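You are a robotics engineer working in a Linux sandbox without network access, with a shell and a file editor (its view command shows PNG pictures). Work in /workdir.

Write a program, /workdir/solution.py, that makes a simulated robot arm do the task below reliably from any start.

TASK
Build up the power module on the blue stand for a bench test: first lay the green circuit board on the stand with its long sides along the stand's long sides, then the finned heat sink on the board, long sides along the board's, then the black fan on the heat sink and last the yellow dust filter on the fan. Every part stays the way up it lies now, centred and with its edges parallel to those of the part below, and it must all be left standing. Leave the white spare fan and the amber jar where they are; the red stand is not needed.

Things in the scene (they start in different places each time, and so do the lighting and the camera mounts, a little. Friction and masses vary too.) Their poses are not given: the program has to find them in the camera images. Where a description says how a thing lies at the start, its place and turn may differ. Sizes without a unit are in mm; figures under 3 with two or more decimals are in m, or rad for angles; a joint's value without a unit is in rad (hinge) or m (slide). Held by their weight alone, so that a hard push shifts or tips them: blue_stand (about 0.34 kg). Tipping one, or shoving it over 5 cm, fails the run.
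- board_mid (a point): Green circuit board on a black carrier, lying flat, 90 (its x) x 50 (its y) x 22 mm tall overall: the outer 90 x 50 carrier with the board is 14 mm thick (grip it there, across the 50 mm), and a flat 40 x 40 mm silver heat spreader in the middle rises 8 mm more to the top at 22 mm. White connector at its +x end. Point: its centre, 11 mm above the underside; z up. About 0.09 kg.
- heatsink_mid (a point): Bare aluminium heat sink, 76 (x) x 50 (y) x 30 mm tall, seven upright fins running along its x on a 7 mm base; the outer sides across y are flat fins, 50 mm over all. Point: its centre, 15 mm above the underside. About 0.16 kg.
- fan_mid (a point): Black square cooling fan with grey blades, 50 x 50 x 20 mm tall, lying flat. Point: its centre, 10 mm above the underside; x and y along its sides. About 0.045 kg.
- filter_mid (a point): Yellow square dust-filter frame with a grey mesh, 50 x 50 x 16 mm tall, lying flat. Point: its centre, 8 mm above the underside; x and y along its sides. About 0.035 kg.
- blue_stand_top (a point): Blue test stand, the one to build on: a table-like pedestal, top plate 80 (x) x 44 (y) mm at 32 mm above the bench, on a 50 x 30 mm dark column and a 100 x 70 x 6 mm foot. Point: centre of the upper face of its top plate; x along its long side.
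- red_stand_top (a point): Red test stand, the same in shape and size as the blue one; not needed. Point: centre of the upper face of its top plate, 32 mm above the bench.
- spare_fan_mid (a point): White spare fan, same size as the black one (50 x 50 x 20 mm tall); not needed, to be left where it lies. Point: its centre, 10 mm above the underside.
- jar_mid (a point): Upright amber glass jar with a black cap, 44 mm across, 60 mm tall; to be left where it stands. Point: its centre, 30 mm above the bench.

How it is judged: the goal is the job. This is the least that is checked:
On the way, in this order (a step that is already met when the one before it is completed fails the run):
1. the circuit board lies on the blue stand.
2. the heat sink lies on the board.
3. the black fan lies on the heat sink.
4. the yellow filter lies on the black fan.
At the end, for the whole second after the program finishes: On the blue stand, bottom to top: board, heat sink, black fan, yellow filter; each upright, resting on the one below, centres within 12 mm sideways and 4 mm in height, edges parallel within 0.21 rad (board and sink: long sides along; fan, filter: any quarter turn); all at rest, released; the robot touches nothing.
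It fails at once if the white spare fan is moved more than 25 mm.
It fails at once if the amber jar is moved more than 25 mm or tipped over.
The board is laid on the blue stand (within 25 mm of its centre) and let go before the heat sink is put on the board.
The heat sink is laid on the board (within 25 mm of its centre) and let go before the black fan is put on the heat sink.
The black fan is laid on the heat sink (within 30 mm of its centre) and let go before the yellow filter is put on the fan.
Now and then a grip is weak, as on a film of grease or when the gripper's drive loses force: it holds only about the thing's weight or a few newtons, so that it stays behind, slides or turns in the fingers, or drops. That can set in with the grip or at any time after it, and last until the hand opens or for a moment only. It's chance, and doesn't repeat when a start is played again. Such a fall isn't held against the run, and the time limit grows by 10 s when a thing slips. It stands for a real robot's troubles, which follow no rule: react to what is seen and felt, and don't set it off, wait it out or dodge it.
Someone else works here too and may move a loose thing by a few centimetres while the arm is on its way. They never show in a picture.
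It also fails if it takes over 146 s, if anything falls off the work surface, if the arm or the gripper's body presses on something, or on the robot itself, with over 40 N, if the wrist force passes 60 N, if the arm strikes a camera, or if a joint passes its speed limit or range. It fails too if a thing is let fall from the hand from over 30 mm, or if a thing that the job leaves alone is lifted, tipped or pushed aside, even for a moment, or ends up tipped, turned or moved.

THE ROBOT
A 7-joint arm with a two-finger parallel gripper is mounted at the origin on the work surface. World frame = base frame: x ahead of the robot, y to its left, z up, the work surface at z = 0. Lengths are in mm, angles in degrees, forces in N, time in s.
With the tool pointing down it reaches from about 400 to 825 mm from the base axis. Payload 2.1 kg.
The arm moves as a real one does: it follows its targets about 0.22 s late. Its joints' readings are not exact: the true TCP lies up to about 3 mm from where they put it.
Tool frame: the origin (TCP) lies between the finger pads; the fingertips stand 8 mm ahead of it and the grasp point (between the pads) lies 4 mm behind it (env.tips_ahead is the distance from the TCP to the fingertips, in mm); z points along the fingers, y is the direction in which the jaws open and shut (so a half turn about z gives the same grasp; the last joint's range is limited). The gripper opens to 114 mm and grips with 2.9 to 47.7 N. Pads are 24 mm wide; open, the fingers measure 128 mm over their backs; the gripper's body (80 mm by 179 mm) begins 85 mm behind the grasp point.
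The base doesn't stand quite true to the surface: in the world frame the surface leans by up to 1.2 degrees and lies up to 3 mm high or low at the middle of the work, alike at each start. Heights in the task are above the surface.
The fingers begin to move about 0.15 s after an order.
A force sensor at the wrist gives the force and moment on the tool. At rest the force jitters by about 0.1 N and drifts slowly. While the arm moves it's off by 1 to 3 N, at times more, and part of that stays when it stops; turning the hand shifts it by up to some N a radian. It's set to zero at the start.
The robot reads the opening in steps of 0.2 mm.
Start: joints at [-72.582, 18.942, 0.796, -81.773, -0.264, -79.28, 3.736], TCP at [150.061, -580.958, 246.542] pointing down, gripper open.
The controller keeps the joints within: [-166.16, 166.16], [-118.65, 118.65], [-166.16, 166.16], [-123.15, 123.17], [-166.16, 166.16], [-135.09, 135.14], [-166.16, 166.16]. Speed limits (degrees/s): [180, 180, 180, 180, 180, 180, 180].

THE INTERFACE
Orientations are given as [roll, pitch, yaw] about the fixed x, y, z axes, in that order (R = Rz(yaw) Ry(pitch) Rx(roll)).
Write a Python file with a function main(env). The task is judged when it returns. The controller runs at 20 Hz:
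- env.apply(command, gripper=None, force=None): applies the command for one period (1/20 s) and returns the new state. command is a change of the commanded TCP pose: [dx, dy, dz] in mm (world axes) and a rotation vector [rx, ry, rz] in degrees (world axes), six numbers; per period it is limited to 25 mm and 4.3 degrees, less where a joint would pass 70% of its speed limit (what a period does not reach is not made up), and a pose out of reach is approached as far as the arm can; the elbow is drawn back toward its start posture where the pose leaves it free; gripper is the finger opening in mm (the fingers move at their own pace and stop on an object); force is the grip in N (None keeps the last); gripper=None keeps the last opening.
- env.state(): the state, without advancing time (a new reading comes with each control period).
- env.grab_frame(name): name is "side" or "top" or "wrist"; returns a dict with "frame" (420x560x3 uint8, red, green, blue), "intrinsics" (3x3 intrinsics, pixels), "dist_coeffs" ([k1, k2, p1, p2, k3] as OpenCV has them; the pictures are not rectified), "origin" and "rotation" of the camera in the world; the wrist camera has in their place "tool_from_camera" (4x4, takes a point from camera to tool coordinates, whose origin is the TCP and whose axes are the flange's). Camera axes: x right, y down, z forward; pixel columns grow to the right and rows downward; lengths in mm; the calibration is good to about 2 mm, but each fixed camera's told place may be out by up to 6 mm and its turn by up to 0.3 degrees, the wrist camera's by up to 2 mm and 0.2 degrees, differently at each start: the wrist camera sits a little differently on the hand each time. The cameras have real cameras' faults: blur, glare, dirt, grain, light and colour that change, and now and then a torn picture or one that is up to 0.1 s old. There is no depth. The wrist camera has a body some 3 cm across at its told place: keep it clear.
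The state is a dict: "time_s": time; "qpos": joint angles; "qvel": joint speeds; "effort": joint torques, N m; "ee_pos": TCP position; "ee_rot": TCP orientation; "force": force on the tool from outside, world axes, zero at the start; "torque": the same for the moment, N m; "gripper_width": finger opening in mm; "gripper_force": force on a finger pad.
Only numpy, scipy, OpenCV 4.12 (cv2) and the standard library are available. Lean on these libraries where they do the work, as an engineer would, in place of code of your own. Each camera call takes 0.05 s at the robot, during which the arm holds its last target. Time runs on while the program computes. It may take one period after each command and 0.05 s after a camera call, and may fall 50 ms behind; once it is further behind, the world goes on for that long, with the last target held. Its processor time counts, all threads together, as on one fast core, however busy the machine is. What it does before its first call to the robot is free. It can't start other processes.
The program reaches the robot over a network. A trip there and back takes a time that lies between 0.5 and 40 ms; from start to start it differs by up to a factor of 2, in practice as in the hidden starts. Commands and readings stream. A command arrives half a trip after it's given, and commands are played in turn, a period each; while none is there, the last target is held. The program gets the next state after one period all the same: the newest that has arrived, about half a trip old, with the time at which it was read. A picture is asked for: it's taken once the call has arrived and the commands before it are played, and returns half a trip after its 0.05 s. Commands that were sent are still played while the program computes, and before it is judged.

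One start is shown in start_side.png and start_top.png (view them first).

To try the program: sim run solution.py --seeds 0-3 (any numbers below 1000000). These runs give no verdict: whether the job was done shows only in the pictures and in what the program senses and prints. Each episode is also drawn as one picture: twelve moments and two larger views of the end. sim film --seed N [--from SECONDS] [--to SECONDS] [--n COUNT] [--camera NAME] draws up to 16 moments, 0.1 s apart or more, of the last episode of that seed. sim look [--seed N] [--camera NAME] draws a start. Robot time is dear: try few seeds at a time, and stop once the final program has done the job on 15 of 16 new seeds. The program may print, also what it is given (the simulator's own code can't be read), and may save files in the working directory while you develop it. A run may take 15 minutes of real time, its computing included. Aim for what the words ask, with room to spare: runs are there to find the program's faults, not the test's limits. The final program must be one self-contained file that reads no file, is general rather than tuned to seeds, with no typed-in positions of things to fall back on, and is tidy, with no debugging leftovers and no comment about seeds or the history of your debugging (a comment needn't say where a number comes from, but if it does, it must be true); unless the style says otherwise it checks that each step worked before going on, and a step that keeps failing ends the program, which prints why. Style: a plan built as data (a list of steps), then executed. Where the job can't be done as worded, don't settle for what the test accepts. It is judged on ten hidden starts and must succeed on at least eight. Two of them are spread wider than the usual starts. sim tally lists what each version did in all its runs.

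View /workdir/start_side.png

View /workdir/start_top.png

```bash
cd /workdir; ls -la; sim --help; sim run --help; sim look --help; sim film --help; nproc; python3 -V
```

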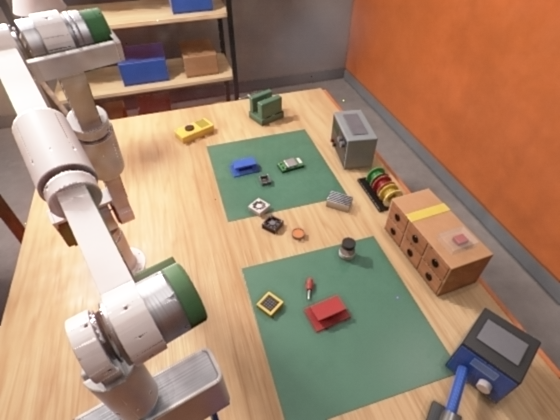

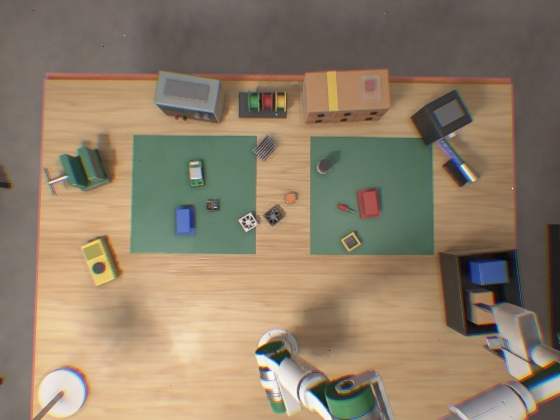

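```text
total 572
drwxr-xr-x  3 agent agent   4096 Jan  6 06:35 .
drwxr-xr-x 23 root  root    4096 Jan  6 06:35 ..
drwxr-xr-x  2 agent agent   4096 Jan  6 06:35 pics
-rw-r--r--  1 agent agent 292978 Jan  1  1970 start_side.png
-rw-r--r--  1 agent agent 277102 Jan  1  1970 start_top.png
usage: sim [-h] {run,look,film,tally} ...

positional arguments:
  {run,look,film,tally}

options:
  -h, --help            show this help message and exit
usage: sim run [-h] [--seeds SEEDS] [--film] program

positional arguments:
  program

options:
  -h, --help     show this help message and exit
  --seeds SEEDS
  --film
usage: sim look [-h] [--seed SEED] [--camera CAMERA]

options:
  -h, --help       show this help message and exit
  --seed SEED
  --camera CAMERA
usage: sim film [-h] [--seed SEED] [--from START] [--to STOP] [--n N]
                [--camera CAMERA]

options:
  -h, --help       show this help message and exit
  --seed SEED
  --from START
  --to STOP
  --n N
  --camera CAMERA
4
Python 3.13.15
```

```bash
cd /workdir; for s in 0 1 2 3; do sim look --seed $s --camera top; done; sim look --seed 0 --camera wrist; sim look --seed 1; ls pics; python3 -c "import cv2,scipy,numpy;print(cv2.__version__,scipy.__version__,numpy.__version__)"; pip list 2>/dev/null
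```

```text
picture: /workdir/pics/look_1.png
picture: /workdir/pics/look_2.png
picture: /workdir/pics/look_3.png
picture: /workdir/pics/look_4.png
picture: /workdir/pics/look_5.png
picture: /workdir/pics/look_6.png
look_1.png
look_2.png
look_3.png
look_4.png
look_5.png
look_6.png
4.12.0 1.16.1 2.3.5
```

```bash
cd /workdir; python3 -c "
import cv2,numpy as np
im=[cv2.imread(f'pics/look_{i}.png') for i in range(1,7)]
print([i.shape for i in im])
cv2.imwrite('m.png',np.vstack([np.hstack(im[:2]),np.hstack(im[2:4])]))
"
```

View /workdir/m.png

View /workdir/pics/look_5.png

View /workdir/pics/look_6.png

```text
[(420, 560, 3), (420, 560, 3), (420, 560, 3), (420, 560, 3), (420, 560, 3), (420, 560, 3)]
```

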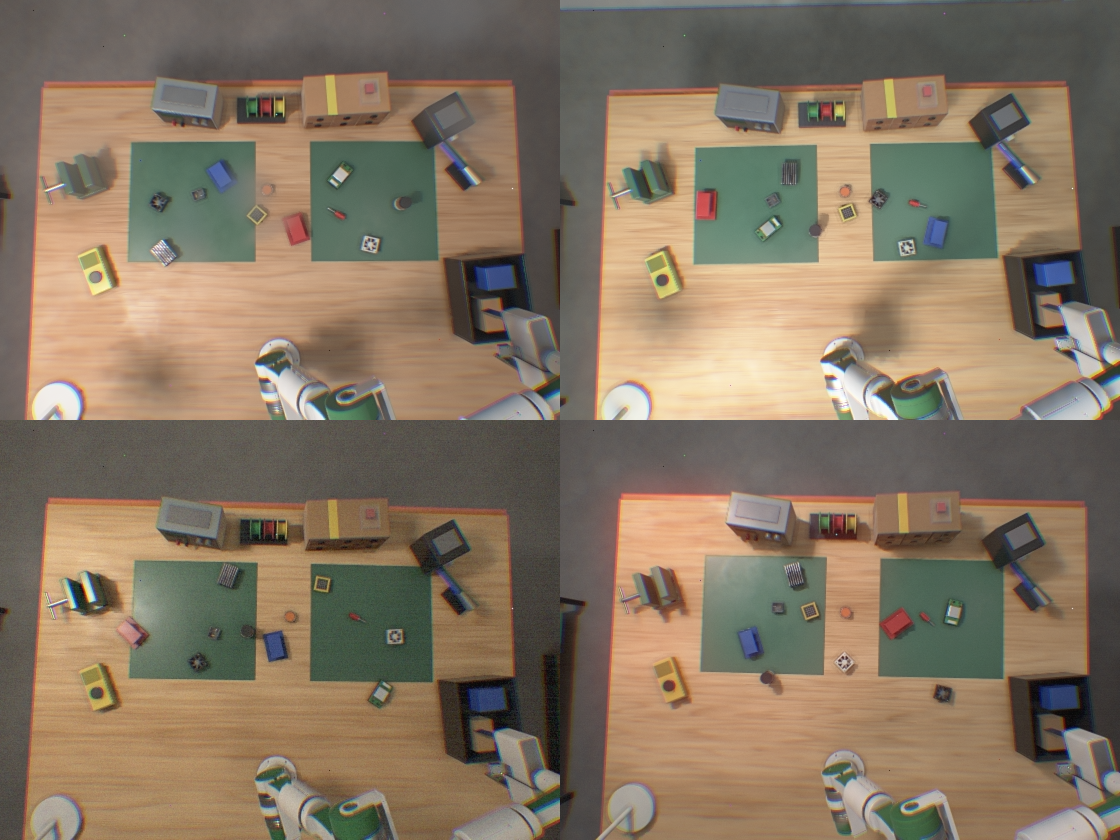

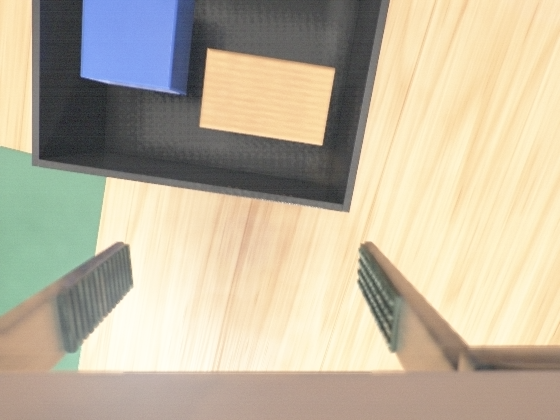

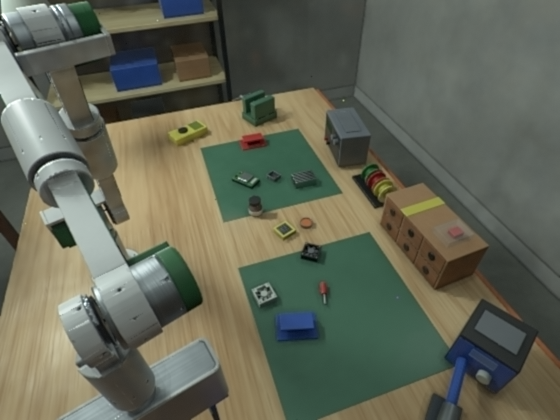

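```bash
cd /workdir; mkdir -p data; cat > probe.py <<'E'
import numpy as np, pickle, time
def main(env):
    np.set_printoptions(precision=3,suppress=True)
    print(env.state(), env.tips_ahead, [a for a in dir(env) if not a.startswith('_')])
    for n in ['top','side','wrist']:
        f=env.grab_frame(n)
        print(n,{k:v for k,v in f.items() if k!='frame'})
    print(env.state()['time_s'])
E
sim run probe.py --seeds 0
```

```text
seed 0: ran (1.47 s)
  peaks (forces smoothed over 0.04 s; joint_speed as a share of its limit): {'wrist_N': 0.01, 'joint_speed': 0.0}
  printed:
    {'time_s': 0.0, 'qpos': array([-72.656,  18.942,   0.99 , -82.018,  -0.006, -79.092,   3.748]), 'qvel': array([-0.119, -0.033, -0.025, -0.024,  0.051,  0.103,  0.006]), 'effort': array([  0.09 , -23.637,  -0.736,  10.098,  -0.394,  -0.001,   0.02 ]), 'ee_pos': array([ 152.37 , -579.729,  244.378]), 'ee_rot': array([-179.689,    0.07 ,  -75.466]), 'force': array([0., 0., 0.]), 'torque': array([-0.002, -0.001, -0.003]), 'gripper_force': 0.0, 'gripper_width': 113.55999999999999} 8.0 ['Unreachable', 'apply', 'grab_frame', 'state', 'tips_ahead']
    top {'intrinsics': array([[344.409,   0.   , 277.54 ],
           [  0.   , 343.954, 210.83 ],
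           [  0.   ,   0.   ,   1.   ]]), 'dist_coeffs': array([-0.05 ,  0.06 , -0.001,  0.001, -0.021]), 'origin': array([ 424.215,   -1.211, 1191.595]), 'rotation': array([-175.989,    0.268,  -90.422])}
    side {'intrinsics': array([[373.123,   0.   , 279.5  ],
           [  0.   , 373.123, 209.5  ],
           [  0.   ,   0.   ,   1.   ]]), 'dist_coeffs': array([-0.05,  0.06,  0.  ,  0.  ,  0.  ]), 'origin': array([ 261.806, -786.049,  834.469]), 'rotation': array([-133.384,    0.085,  -17.181])}
    wrist {'intrinsics': array([[378.053,   0.   , 281.154],
           [  0.   , 377.571, 212.274],
           [  0.   ,   0.   ,   1.   ]]), 'dist_coeffs': array([-0.055,  0.063, -0.001,  0.001, -0.02 ]), 'tool_from_camera': array([[  -0.   ,   -0.974,   -0.228,   67.082],
           [   1.   ,   -0.   ,   -0.   ,   20.33 ],
           [   0.   ,   -0.228,    0.974, -171.591],
           [   0.   ,    0.   ,    0.   ,    1.   ]])}
    0.1667
1 run
```

```bash
cd /workdir; cat > collect.py <<'E'
import numpy as np, pickle, time, os
from scipy.spatial.transform import Rotation as Rot
def R_of(rpy): return Rot.from_euler('xyz',rpy,degrees=True)
class Arm:
    def __init__(s,env):
        s.env=env; st=env.state(); s.p=np.array(st['ee_pos']); s.R=R_of(st['ee_rot']); s.log=[]
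    def step(s,p,R,**k):
        st=s.env.apply(np.r_[p-s.p,(R*s.R.inv()).as_rotvec(degrees=True)],**k); s.p=p;s.R=R
        s.log.append((st,p.copy(),R.as_euler('xyz',degrees=True))); return st
    def move(s,p,yaw,v=350,w=60,settle=10,**k):
        p=np.array(p,float);R=R_of([180,0,yaw]);p0=s.p.copy();R0=s.R
        rv=(R*R0.inv()).as_rotvec(degrees=True)
        T=max(1.5*np.linalg.norm(p-p0)/v,1.5*np.linalg.norm(rv)/w,0.5);n=int(np.ceil(T*20))
        for i in range(1,n+1):
            u=i/n;u=u*u*(3-2*u)
            s.step(p0+(p-p0)*u,Rot.from_rotvec(rv*u,degrees=True)*R0,**k)
        for i in range(settle): st=s.step(p,R)
        return st
def main(env):
    np.set_printoptions(precision=2,suppress=True)
    a=Arm(env);out=[]
    def shot(n,tag):
        f=env.grab_frame(n);f=dict(f);f['state']=env.state();f['name']=n;f['tag']=tag;out.append(f)
    shot('top','start');shot('side','start')
    for y in (-330,0,330):
        st=a.move([620,y,320],0);shot('wrist','survey');print(st['time_s'],st['ee_pos'],st['ee_rot'],st['qpos'],st['force'])
    for x,ys in ((660,(400,200,0,-200,-400)),(480,(-400,-200,0,200,400))):
        for y in ys:
            st=a.move([x,y,130],0);shot('wrist','low');print(st['time_s'],st['ee_pos'],st['ee_rot'],st['qpos'],st['force'])
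    i=0
    while os.path.exists(f'/workdir/data/c{i}.pkl'): i+=1
    pickle.dump((out,a.log),open(f'/workdir/data/c{i}.pkl','wb'))
E
sim run collect.py --seeds 0; ls data
```

```text
seed 0: ran (22.79 s)
  peaks (forces smoothed over 0.04 s; joint_speed as a share of its limit): {'wrist_N': 1.43, 'joint_speed': 0.26}
  printed:
    2.9083 [ 616.62 -332.54  322.21] [179.65  -0.05  -0.16] [-35.68  29.19  18.86 -57.45  -9.42 -94.47 -19.68] [-2.07 -1.28 -0.12]
    4.9167 [616.52  -1.88 322.09] [179.65  -0.03  -0.16] [ -6.72  18.29  14.23 -72.93  -4.77 -89.33   7.04] [-1.99 -0.84 -0.03]
    6.925 [618.01 328.08 322.34] [179.69  -0.11  -0.12] [ 22.6   29.57  15.51 -56.67  -7.93 -94.71  35.65] [-2.31 -0.6  -0.23]
    8.3833 [657.18 398.07 132.17] [179.63  -0.05  -0.07] [ 28.27  41.9   11.18 -60.81  -7.93 -78.13  38.38] [-2.38 -1.    0.22]
    9.85 [658.32 201.7  131.98] [179.81  -0.23   0.1 ] [ 16.87  32.35   5.21 -76.88  -3.22 -70.76  22.23] [-1.98 -1.02  0.36]
    11.3083 [657.54   0.6  132.2 ] [179.7   -0.05   0.04] [  2.53  29.41   1.31 -81.69  -1.01 -68.88   3.99] [-2.42 -1.11 -0.32]
    12.7667 [ 657.96 -199.87  132.28] [179.71  -0.12   0.03] [-14.    32.92   0.48 -76.18  -0.55 -70.71 -13.45] [-2.05 -0.91  0.04]
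    14.2333 [ 658.31 -400.17  132.29] [179.69  -0.12   0.02] [-30.02  42.9    3.08 -59.28  -2.37 -77.62 -27.29] [-2.33 -0.94  0.08]
    15.5917 [ 478.34 -400.92  131.87] [179.76  -0.02  -0.03] [-35.66  26.    -1.12 -87.13   0.33 -66.73 -36.78] [-2.2  -1.22  0.01]
    17.05 [ 477.71 -201.5   132.16] [179.67  -0.04  -0.06] [ -18.92   14.12    0.39 -103.6    -0.45  -62.13  -18.27] [-1.92 -1.34  0.1 ]
    18.5083 [477.45  -1.61 132.43] [179.66  -0.15  -0.01] [   0.53    8.98    4.4  -109.87   -1.18  -61.06    5.46] [-2.13 -1.03  0.12]
    19.9667 [477.62 198.22 132.12] [179.66  -0.08  -0.05] [  19.92   13.03    8.1  -104.86   -2.43  -62.34   28.99] [-1.99 -1.15  0.17]
    21.4333 [477.86 398.29 132.25] [179.69  -0.11  -0.09] [ 36.31  24.41   9.59 -89.08  -4.61 -67.03  46.96] [-2.15 -0.85  0.01]
seed 0 drawn, picture: /workdir/pics/film_2_0.png
1 run
c0.pkl
```

```bash
cd /workdir; cat > mont.py <<'E'
import cv2,numpy as np
def mont(ims,cols,path):
    ims=list(ims)
    while len(ims)%cols: ims.append(np.zeros_like(ims[0]))
    cv2.imwrite(path,np.vstack([np.hstack(ims[i:i+cols]) for i in range(0,len(ims),cols)])[:,:,::-1])
E
python3 -c "
import pickle;from mont import *
o,l=pickle.load(open('data/c0.pkl','rb'))
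mont([f['frame'] for f in o[2:5]]+[o[0]['frame']],2,'m.png')
mont([f['frame'] for f in o[5:14]],3,'m2.png')
for st,p,r in l[45:62]: print(st['time_s'],(st['ee_pos']-p).round(2),st['force'].round(2))
"
```

View /workdir/m.png

View /workdir/m2.png

```text
2.4083 [-17.6   -6.03   0.76] [-1.56 -0.73 -0.33]
2.4583 [-12.84  -3.72   1.47] [-1.85 -0.69 -0.32]
2.5083 [-9.11 -1.9   1.91] [-2.31 -1.27 -0.58]
2.5583 [-6.37 -0.57  2.15] [-1.84 -0.74  0.23]
2.6083 [-4.66 -0.09  2.27] [-1.73 -0.85 -0.28]
2.6583 [-3.83 -0.35  2.34] [-1.76 -0.73 -0.07]
2.7083 [-3.73 -1.17  2.32] [-2.11 -0.83 -0.46]
2.7583 [-3.71 -1.88  2.3 ] [-1.96 -0.73 -0.43]
2.8083 [-3.64 -2.33  2.27] [-2.1  -0.96 -0.17]
2.8583 [-3.53 -2.55  2.23] [-2.24 -1.03 -0.07]
2.9083 [-3.38 -2.54  2.21] [-2.07 -1.28 -0.12]
3.0167 [-2.98 -3.19  2.16] [-2.27 -1.36  0.1 ]
3.0667 [-2.79 -6.15  2.15] [-1.91 -0.88 -0.14]
3.1167 [ -2.75 -10.99   2.09] [-1.79 -1.09 -0.34]
3.1667 [ -2.62 -17.5    1.98] [-2.29 -1.05 -0.54]
3.2167 [ -2.11 -25.58   1.65] [-2.07 -1.47  0.29]
3.2667 [ -2.51 -34.06   0.97] [-2.35 -2.21  0.25]
```

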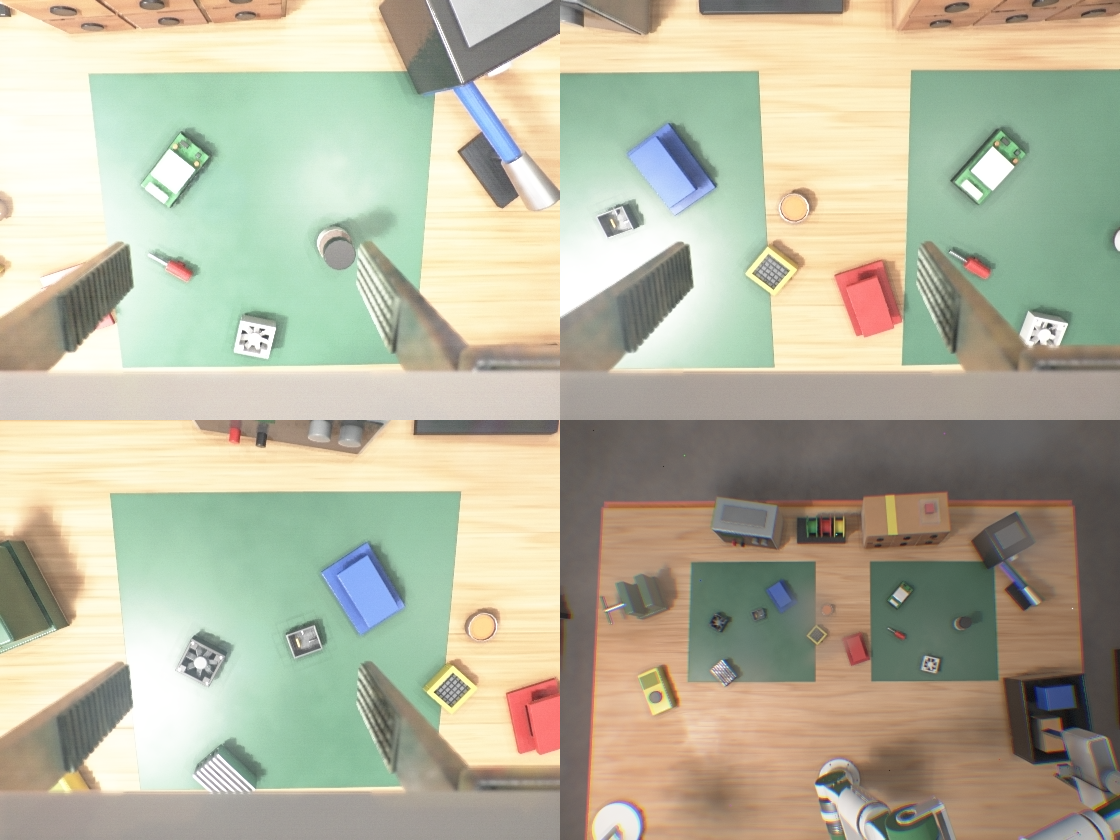

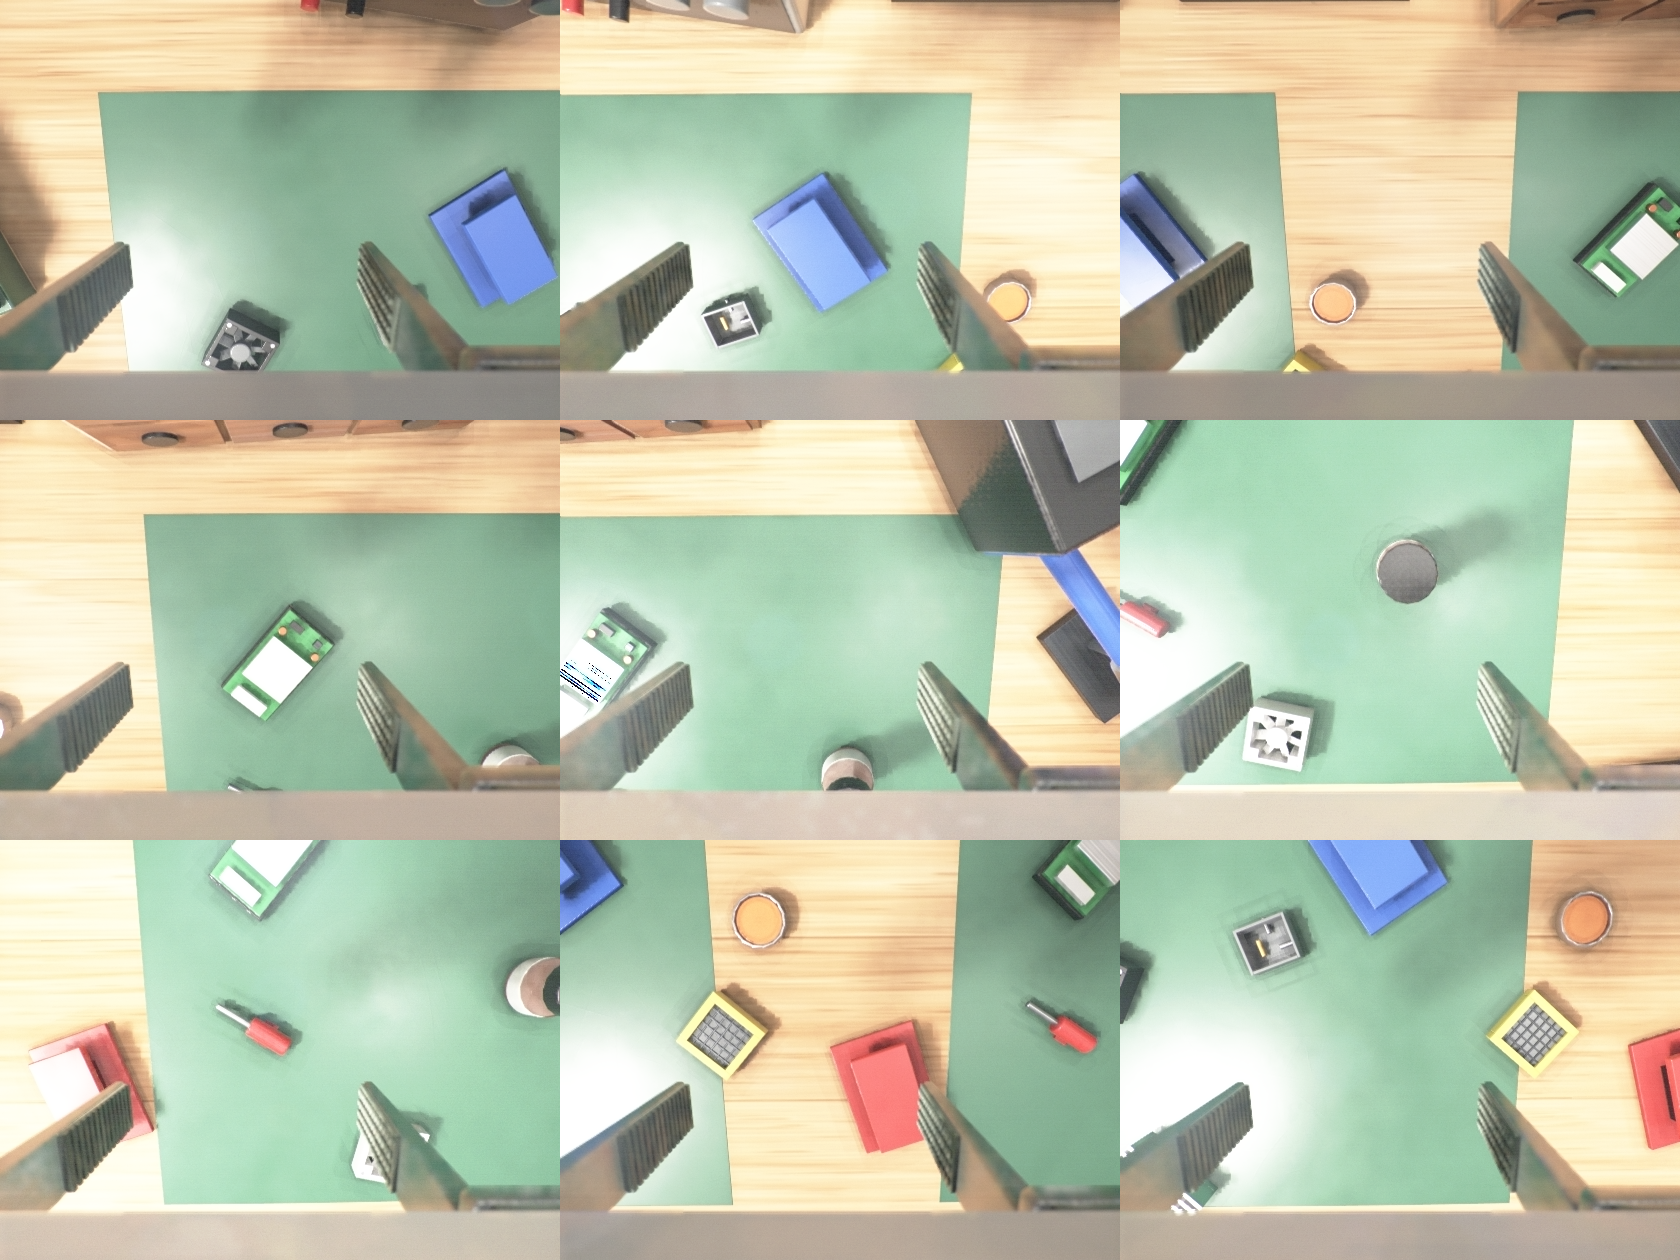

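```bash
cd /workdir; cat > v0.py <<'E'
import numpy as np,cv2
from scipy.spatial.transform import Rotation as Rot
def cam(f):
    if 'tool_from_camera' in f:
        st=f['state'];R=Rot.from_euler('xyz',st['ee_rot'],degrees=True).as_matrix();T=f['tool_from_camera']
        return R@T[:3,:3],R@T[:3,3]+st['ee_pos']
    return Rot.from_euler('xyz',f['rotation'],degrees=True).as_matrix(),f['origin']
def proj(f,P):
    R,o=cam(f);c=(P-o)@R
    return cv2.projectPoints(c.reshape(-1,3),np.zeros(3),np.zeros(3),f['intrinsics'],f['dist_coeffs'])[0].reshape(P.shape[:-1]+(2,))
def ortho(f,z,x0=900,x1=200,y0=700,y1=-700,s=1):
    X,Y=np.meshgrid(np.arange(x0,x1,-s),np.arange(y0,y1,-s),indexing='ij')
    uv=proj(f,np.dstack([X,Y,X*0+z]).astype(float)).astype(np.float32)
    return cv2.remap(f['frame'],uv,None,cv2.INTER_LINEAR)
E
python3 -c "
import pickle;from mont import *;from v0 import *
o,l=pickle.load(open('data/c0.pkl','rb'))
ims=[ortho(o[0],20),ortho(o[3],20)]
for im in ims:
  for x in range(0,700,100): cv2.line(im,(0,x),(1400,x),(0,0,255));cv2.putText(im,str(900-x),(0,x),0,.5,(0,0,255))
  for y in range(0,1400,100): cv2.line(im,(y,0),(y,700),(0,0,255));cv2.putText(im,str(700-y),(y,15),0,.5,(0,0,255))
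mont(ims,1,'m.png')
"
```

View /workdir/m.png

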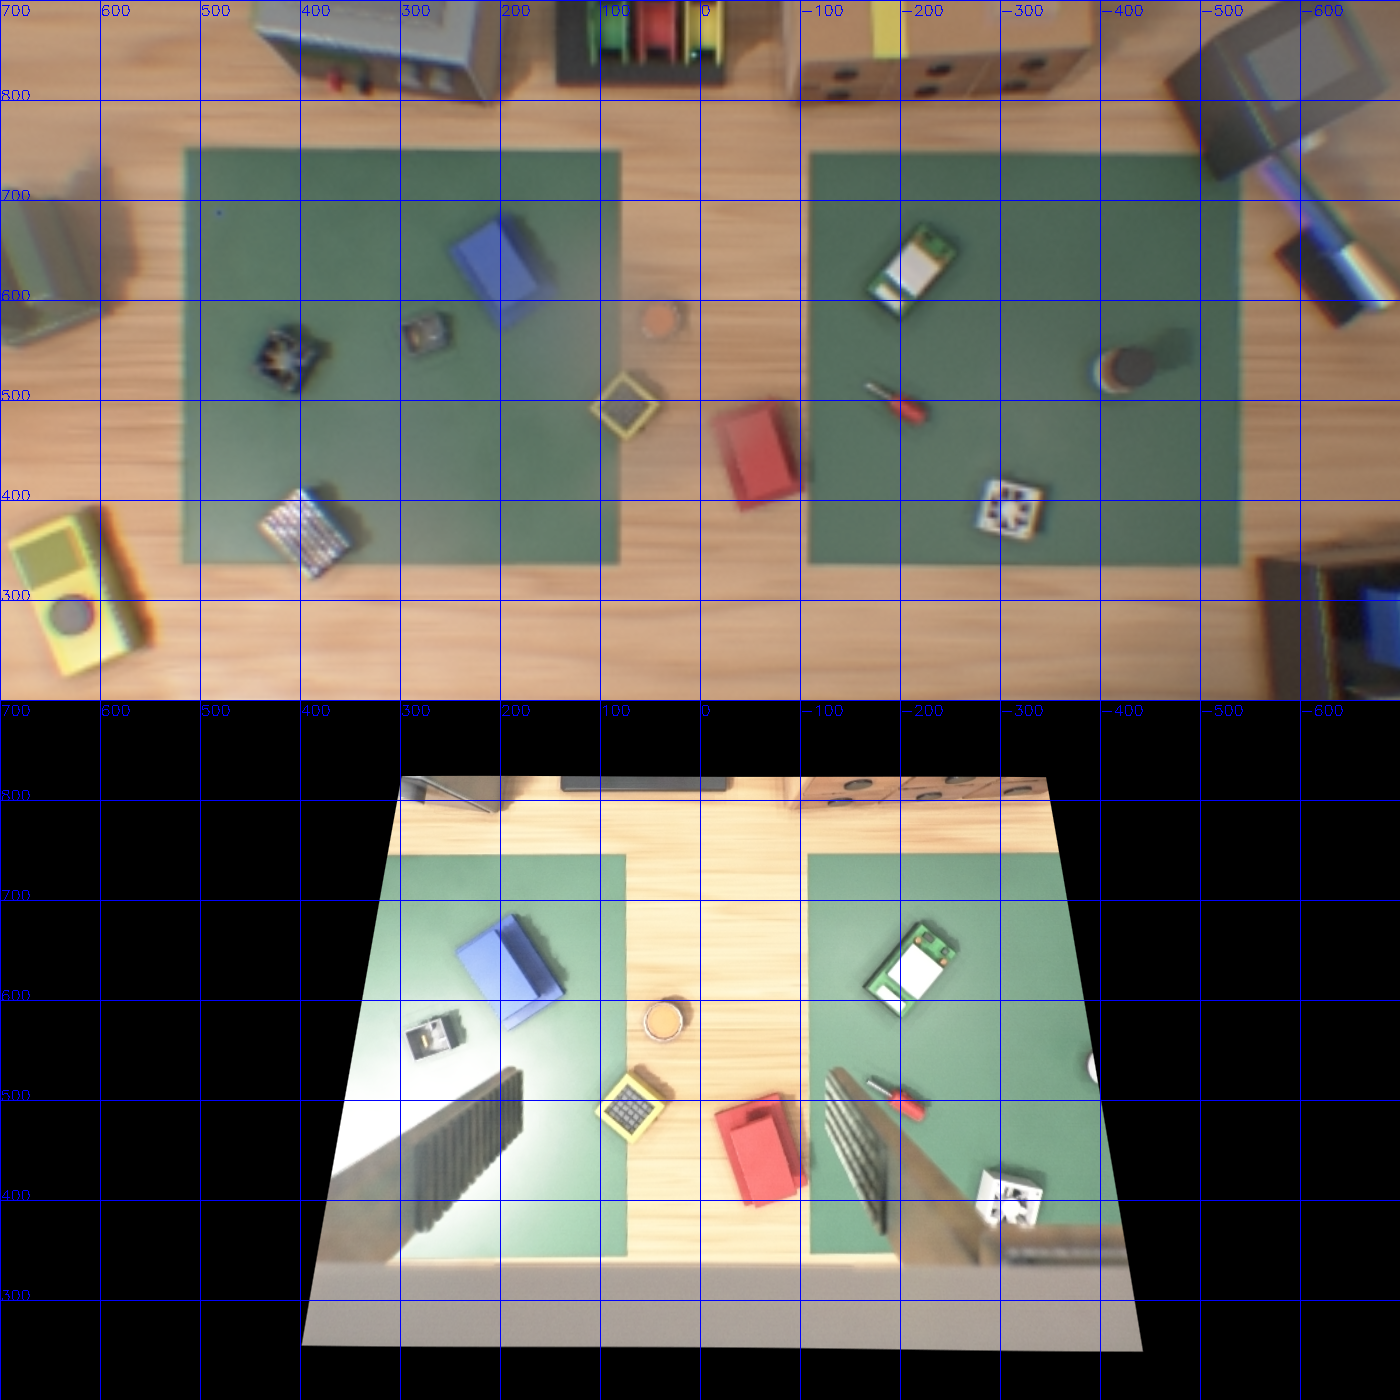

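```bash
cd /workdir; python3 - <<'E'
s=open('collect.py').read()
s=s[:s.index('def main')]
s=s.replace("s.p=np.array(st['ee_pos']); s.R=R_of(st['ee_rot'])","s.p=np.array(st['ee_pos']); s.R=R_of(st['ee_rot'])")
s+='''
def main(env):
    np.set_printoptions(precision=2,suppress=True)
    a=Arm(env);out=[]
    def shot(n,tag):
        f=env.grab_frame(n);f=dict(f);f['state']=env.state();f['name']=n;f['tag']=tag;out.append(f)
    def touch(x,y):
        a.move([x,y,120],0,settle=1,gripper=50);st=a.move([x,y,26],0,v=200);f0=st['force'][2];R=a.R
        for i in range(90):
            st=a.step(a.p-[0,0,0.4],R)
            if st['force'][2]-f0>4: break
        h=[(st['ee_pos'][2],st['force'][2]-f0)]
        for i in range(6):
            st=a.step(a.p+[0,0,0.6],R);h.append((st['ee_pos'][2],st['force'][2]-f0))
        print('touch',st['ee_pos'][:2],np.array([(l[0]['ee_pos'][2],l[1][2],l[0]['force'][2]-f0) for l in a.log[-11:]]).T)
        a.move([x,y,120],0,settle=1,gripper=114)
    def close(tag,x,y,z):
        a.move([x-45,y+20,z+90],0,settle=4);shot('wrist',tag)
        a.move([x-45,y+20,z+35],0);shot('wrist',tag)
        a.move([x,y,z+35],0);shot('wrist',tag)
        a.move([x,y,z+90],0,settle=1)
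    a.move([400,-450,200],0);touch(400,-450);touch(680,-380);close('board',630,-215,22);touch(720,0);close('filter',492,72,16);touch(400,180)
    close('stand',630,195,32);touch(680,400);close('fan',540,412,20);close('sink',368,395,30)
    i=0
    while os.path.exists(f'/workdir/data/c{i}.pkl'): i+=1
    pickle.dump((out,a.log),open(f'/workdir/data/c{i}.pkl','wb'))
'''
open('collect2.py','w').write(s)
E
sim run collect2.py --seeds 0; python3 -c "
import pickle;from mont import *
o,l=pickle.load(open('data/c1.pkl','rb'))
mont([f['frame'] for f in o[:9]],3,'m.png')
mont([f['frame'] for f in o[9:]],3,'m2.png')"
```

View /workdir/m.png

View /workdir/m2.png

```text
seed 0: ran (55.07 s)
  peaks (forces smoothed over 0.04 s; joint_speed as a share of its limit): {'wrist_N': 8.55, 'joint_speed': 0.27}
  printed:
    touch [ 397.69 -451.24] [[ 3.48  3.08  2.77  2.72  2.67  2.63  2.61  2.61  2.62  2.62  2.63]
     [-0.4  -0.8  -1.2  -1.6  -2.   -1.4  -0.8  -0.2   0.4   1.    1.6 ]
     [-0.12 -0.09  1.71  3.35  5.26  6.98  8.23  8.14  7.88  7.68  7.46]]
    touch [ 677.7  -381.22] [[ 1.48  1.46  1.41  1.39  1.34  1.32  1.3   1.3   1.29  1.29  1.3 ]
     [-2.4  -2.8  -3.2  -3.6  -4.   -3.4  -2.8  -2.2  -1.6  -1.   -0.4 ]
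     [ 1.12  1.73  2.53  3.66  4.69  5.76  6.8   7.09  6.94  6.81  6.86]]
    touch [717.73  -1.22] [[ 3.94  3.92  3.88  3.84  3.81  3.77  3.77  3.76  3.77  3.76  3.77]
     [ 0.   -0.4  -0.8  -1.2  -1.6  -1.   -0.4   0.2   0.8   1.4   2.  ]
     [ 1.19  1.66  2.76  3.67  4.84  6.4   7.06  7.18  6.85  7.04  6.77]]
    touch [397.82 178.78] [[ 8.67  8.28  7.87  7.48  7.37  7.32  7.28  7.28  7.28  7.29  7.29]
     [ 4.8   4.4   4.    3.6   3.2   3.8   4.4   5.    5.6   6.2   6.8 ]
     [-0.19 -0.15 -0.26  0.32  4.43  6.57  8.89  8.64  8.43  8.06  7.92]]
    touch [677.81 398.7 ] [[6.8  6.78 6.75 6.73 6.68 6.66 6.64 6.63 6.63 6.64 6.63]
     [2.8  2.4  2.   1.6  1.2  1.8  2.4  3.   3.6  4.2  4.8 ]
     [1.49 1.89 2.48 3.31 4.32 5.25 6.32 6.31 6.21 6.16 6.22]]
seed 0 drawn, picture: /workdir/pics/film_3_0.png
1 run
```

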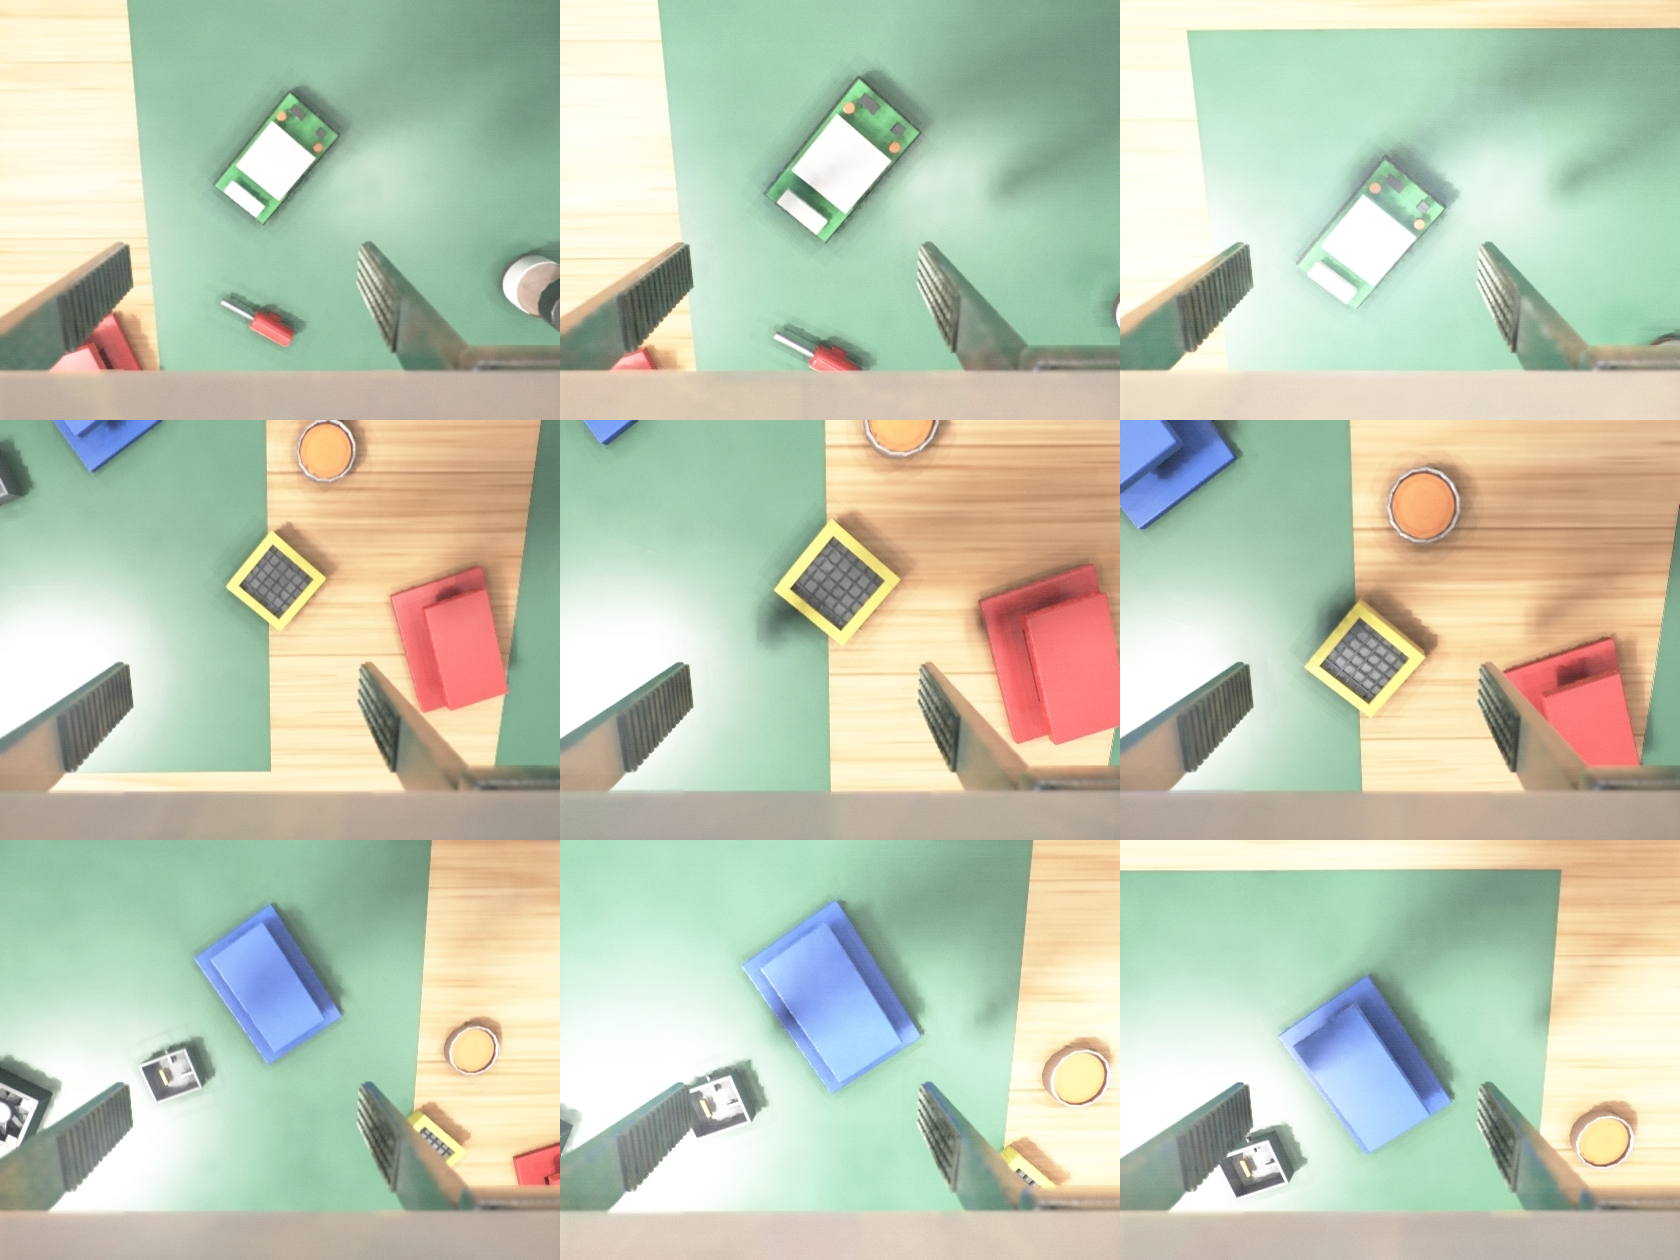

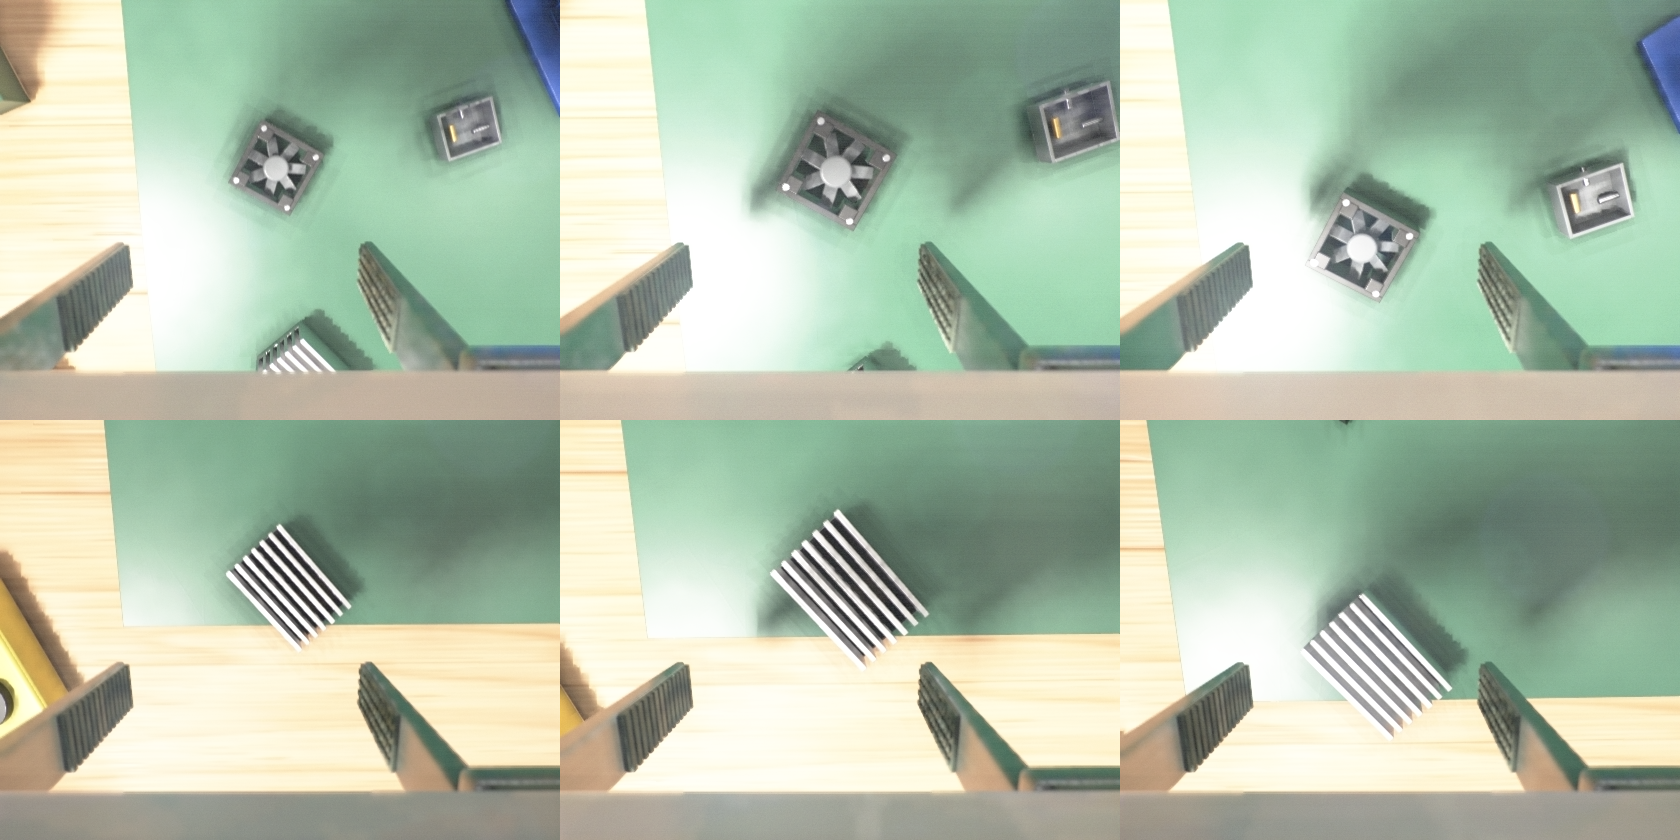

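```bash
cd /workdir; python3 -c "
import pickle;from mont import *;from v0 import *
o,l=pickle.load(open('data/c1.pkl','rb'))
T=np.array([[398,-451,2.8],[678,-381,1.55],[718,-1,4.0],[398,179,7.5],[678,399,6.85]]);A=np.c_[np.ones(5),T[:,0],T[:,1]];c=np.linalg.lstsq(A,T[:,2]-8)[0];print(c,A@c-T[:,2]+8)
ims=[]
for i,x,y,z,yaw in [(1,630,-215,14,-38+180),(1,630,-215,22,-38+180),(4,492,72,16,-41),(7,630,195,32,33),(10,540,412,20,-27),(13,368,395,30,44)]:
  g=np.arange(-55,55,.2);U,V=np.meshgrid(g,g);a=np.radians(yaw)
  P=np.dstack([x+U*np.cos(a)+V*np.sin(a),y+U*np.sin(a)-V*np.cos(a),U*0+z+c@[1,x,y]])
  im=cv2.remap(o[i]['frame'],proj(o[i],P).astype('f4'),None,cv2.INTER_CUBIC)
  for k in range(25,550,50): im[k,::5]=(255,0,0);im[::5,k]=(255,0,0)
  ims.append(im)
mont(ims,3,'m.png')"
```

View /workdir/m.png

```text
[ 0.82267762 -0.00683454  0.007052  ] [ 0.12207928 -0.04795183 -0.09157373 -0.13516124  0.15260752]
```

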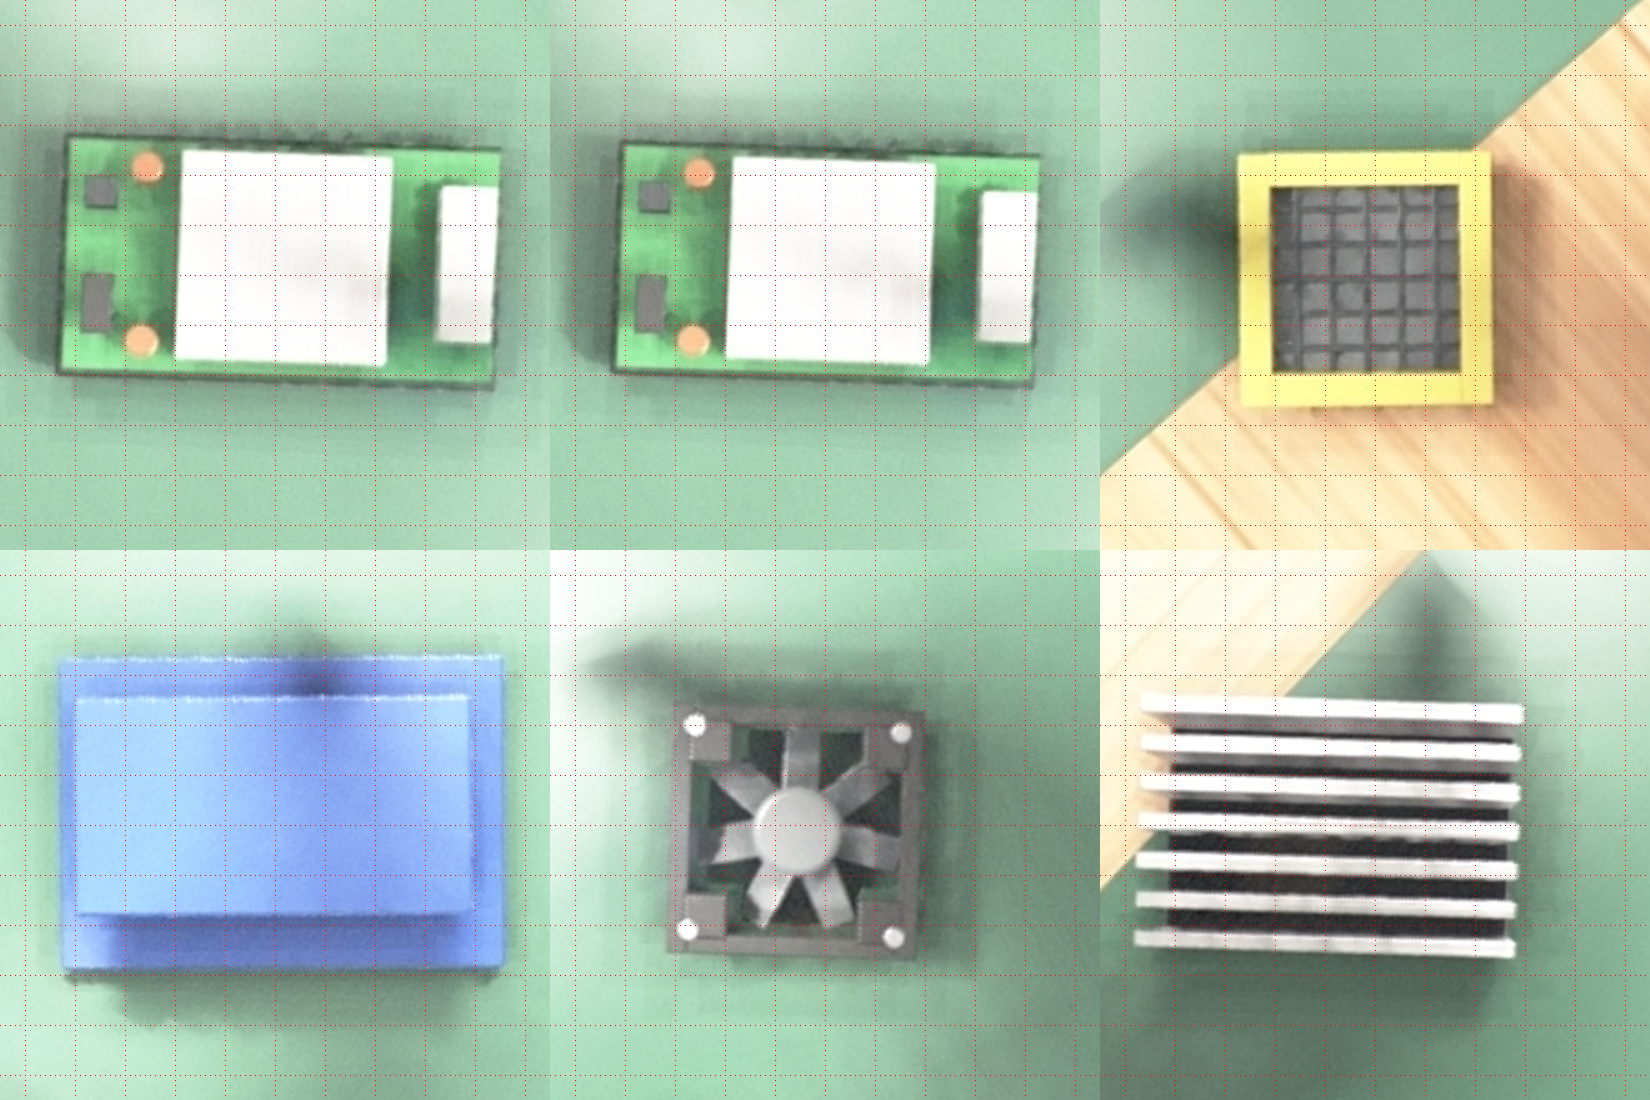

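```bash
cd /workdir; for s in $(seq 4 23); do sim look --seed $s --camera top; done | awk '{print $2}' > looks.txt; python3 -c "
import cv2;from mont import *
ims=[cv2.imread(l.strip())[70:330,70:490,::-1] for l in open('looks.txt')]
mont(ims,4,'m.png')"
```

View /workdir/m.png

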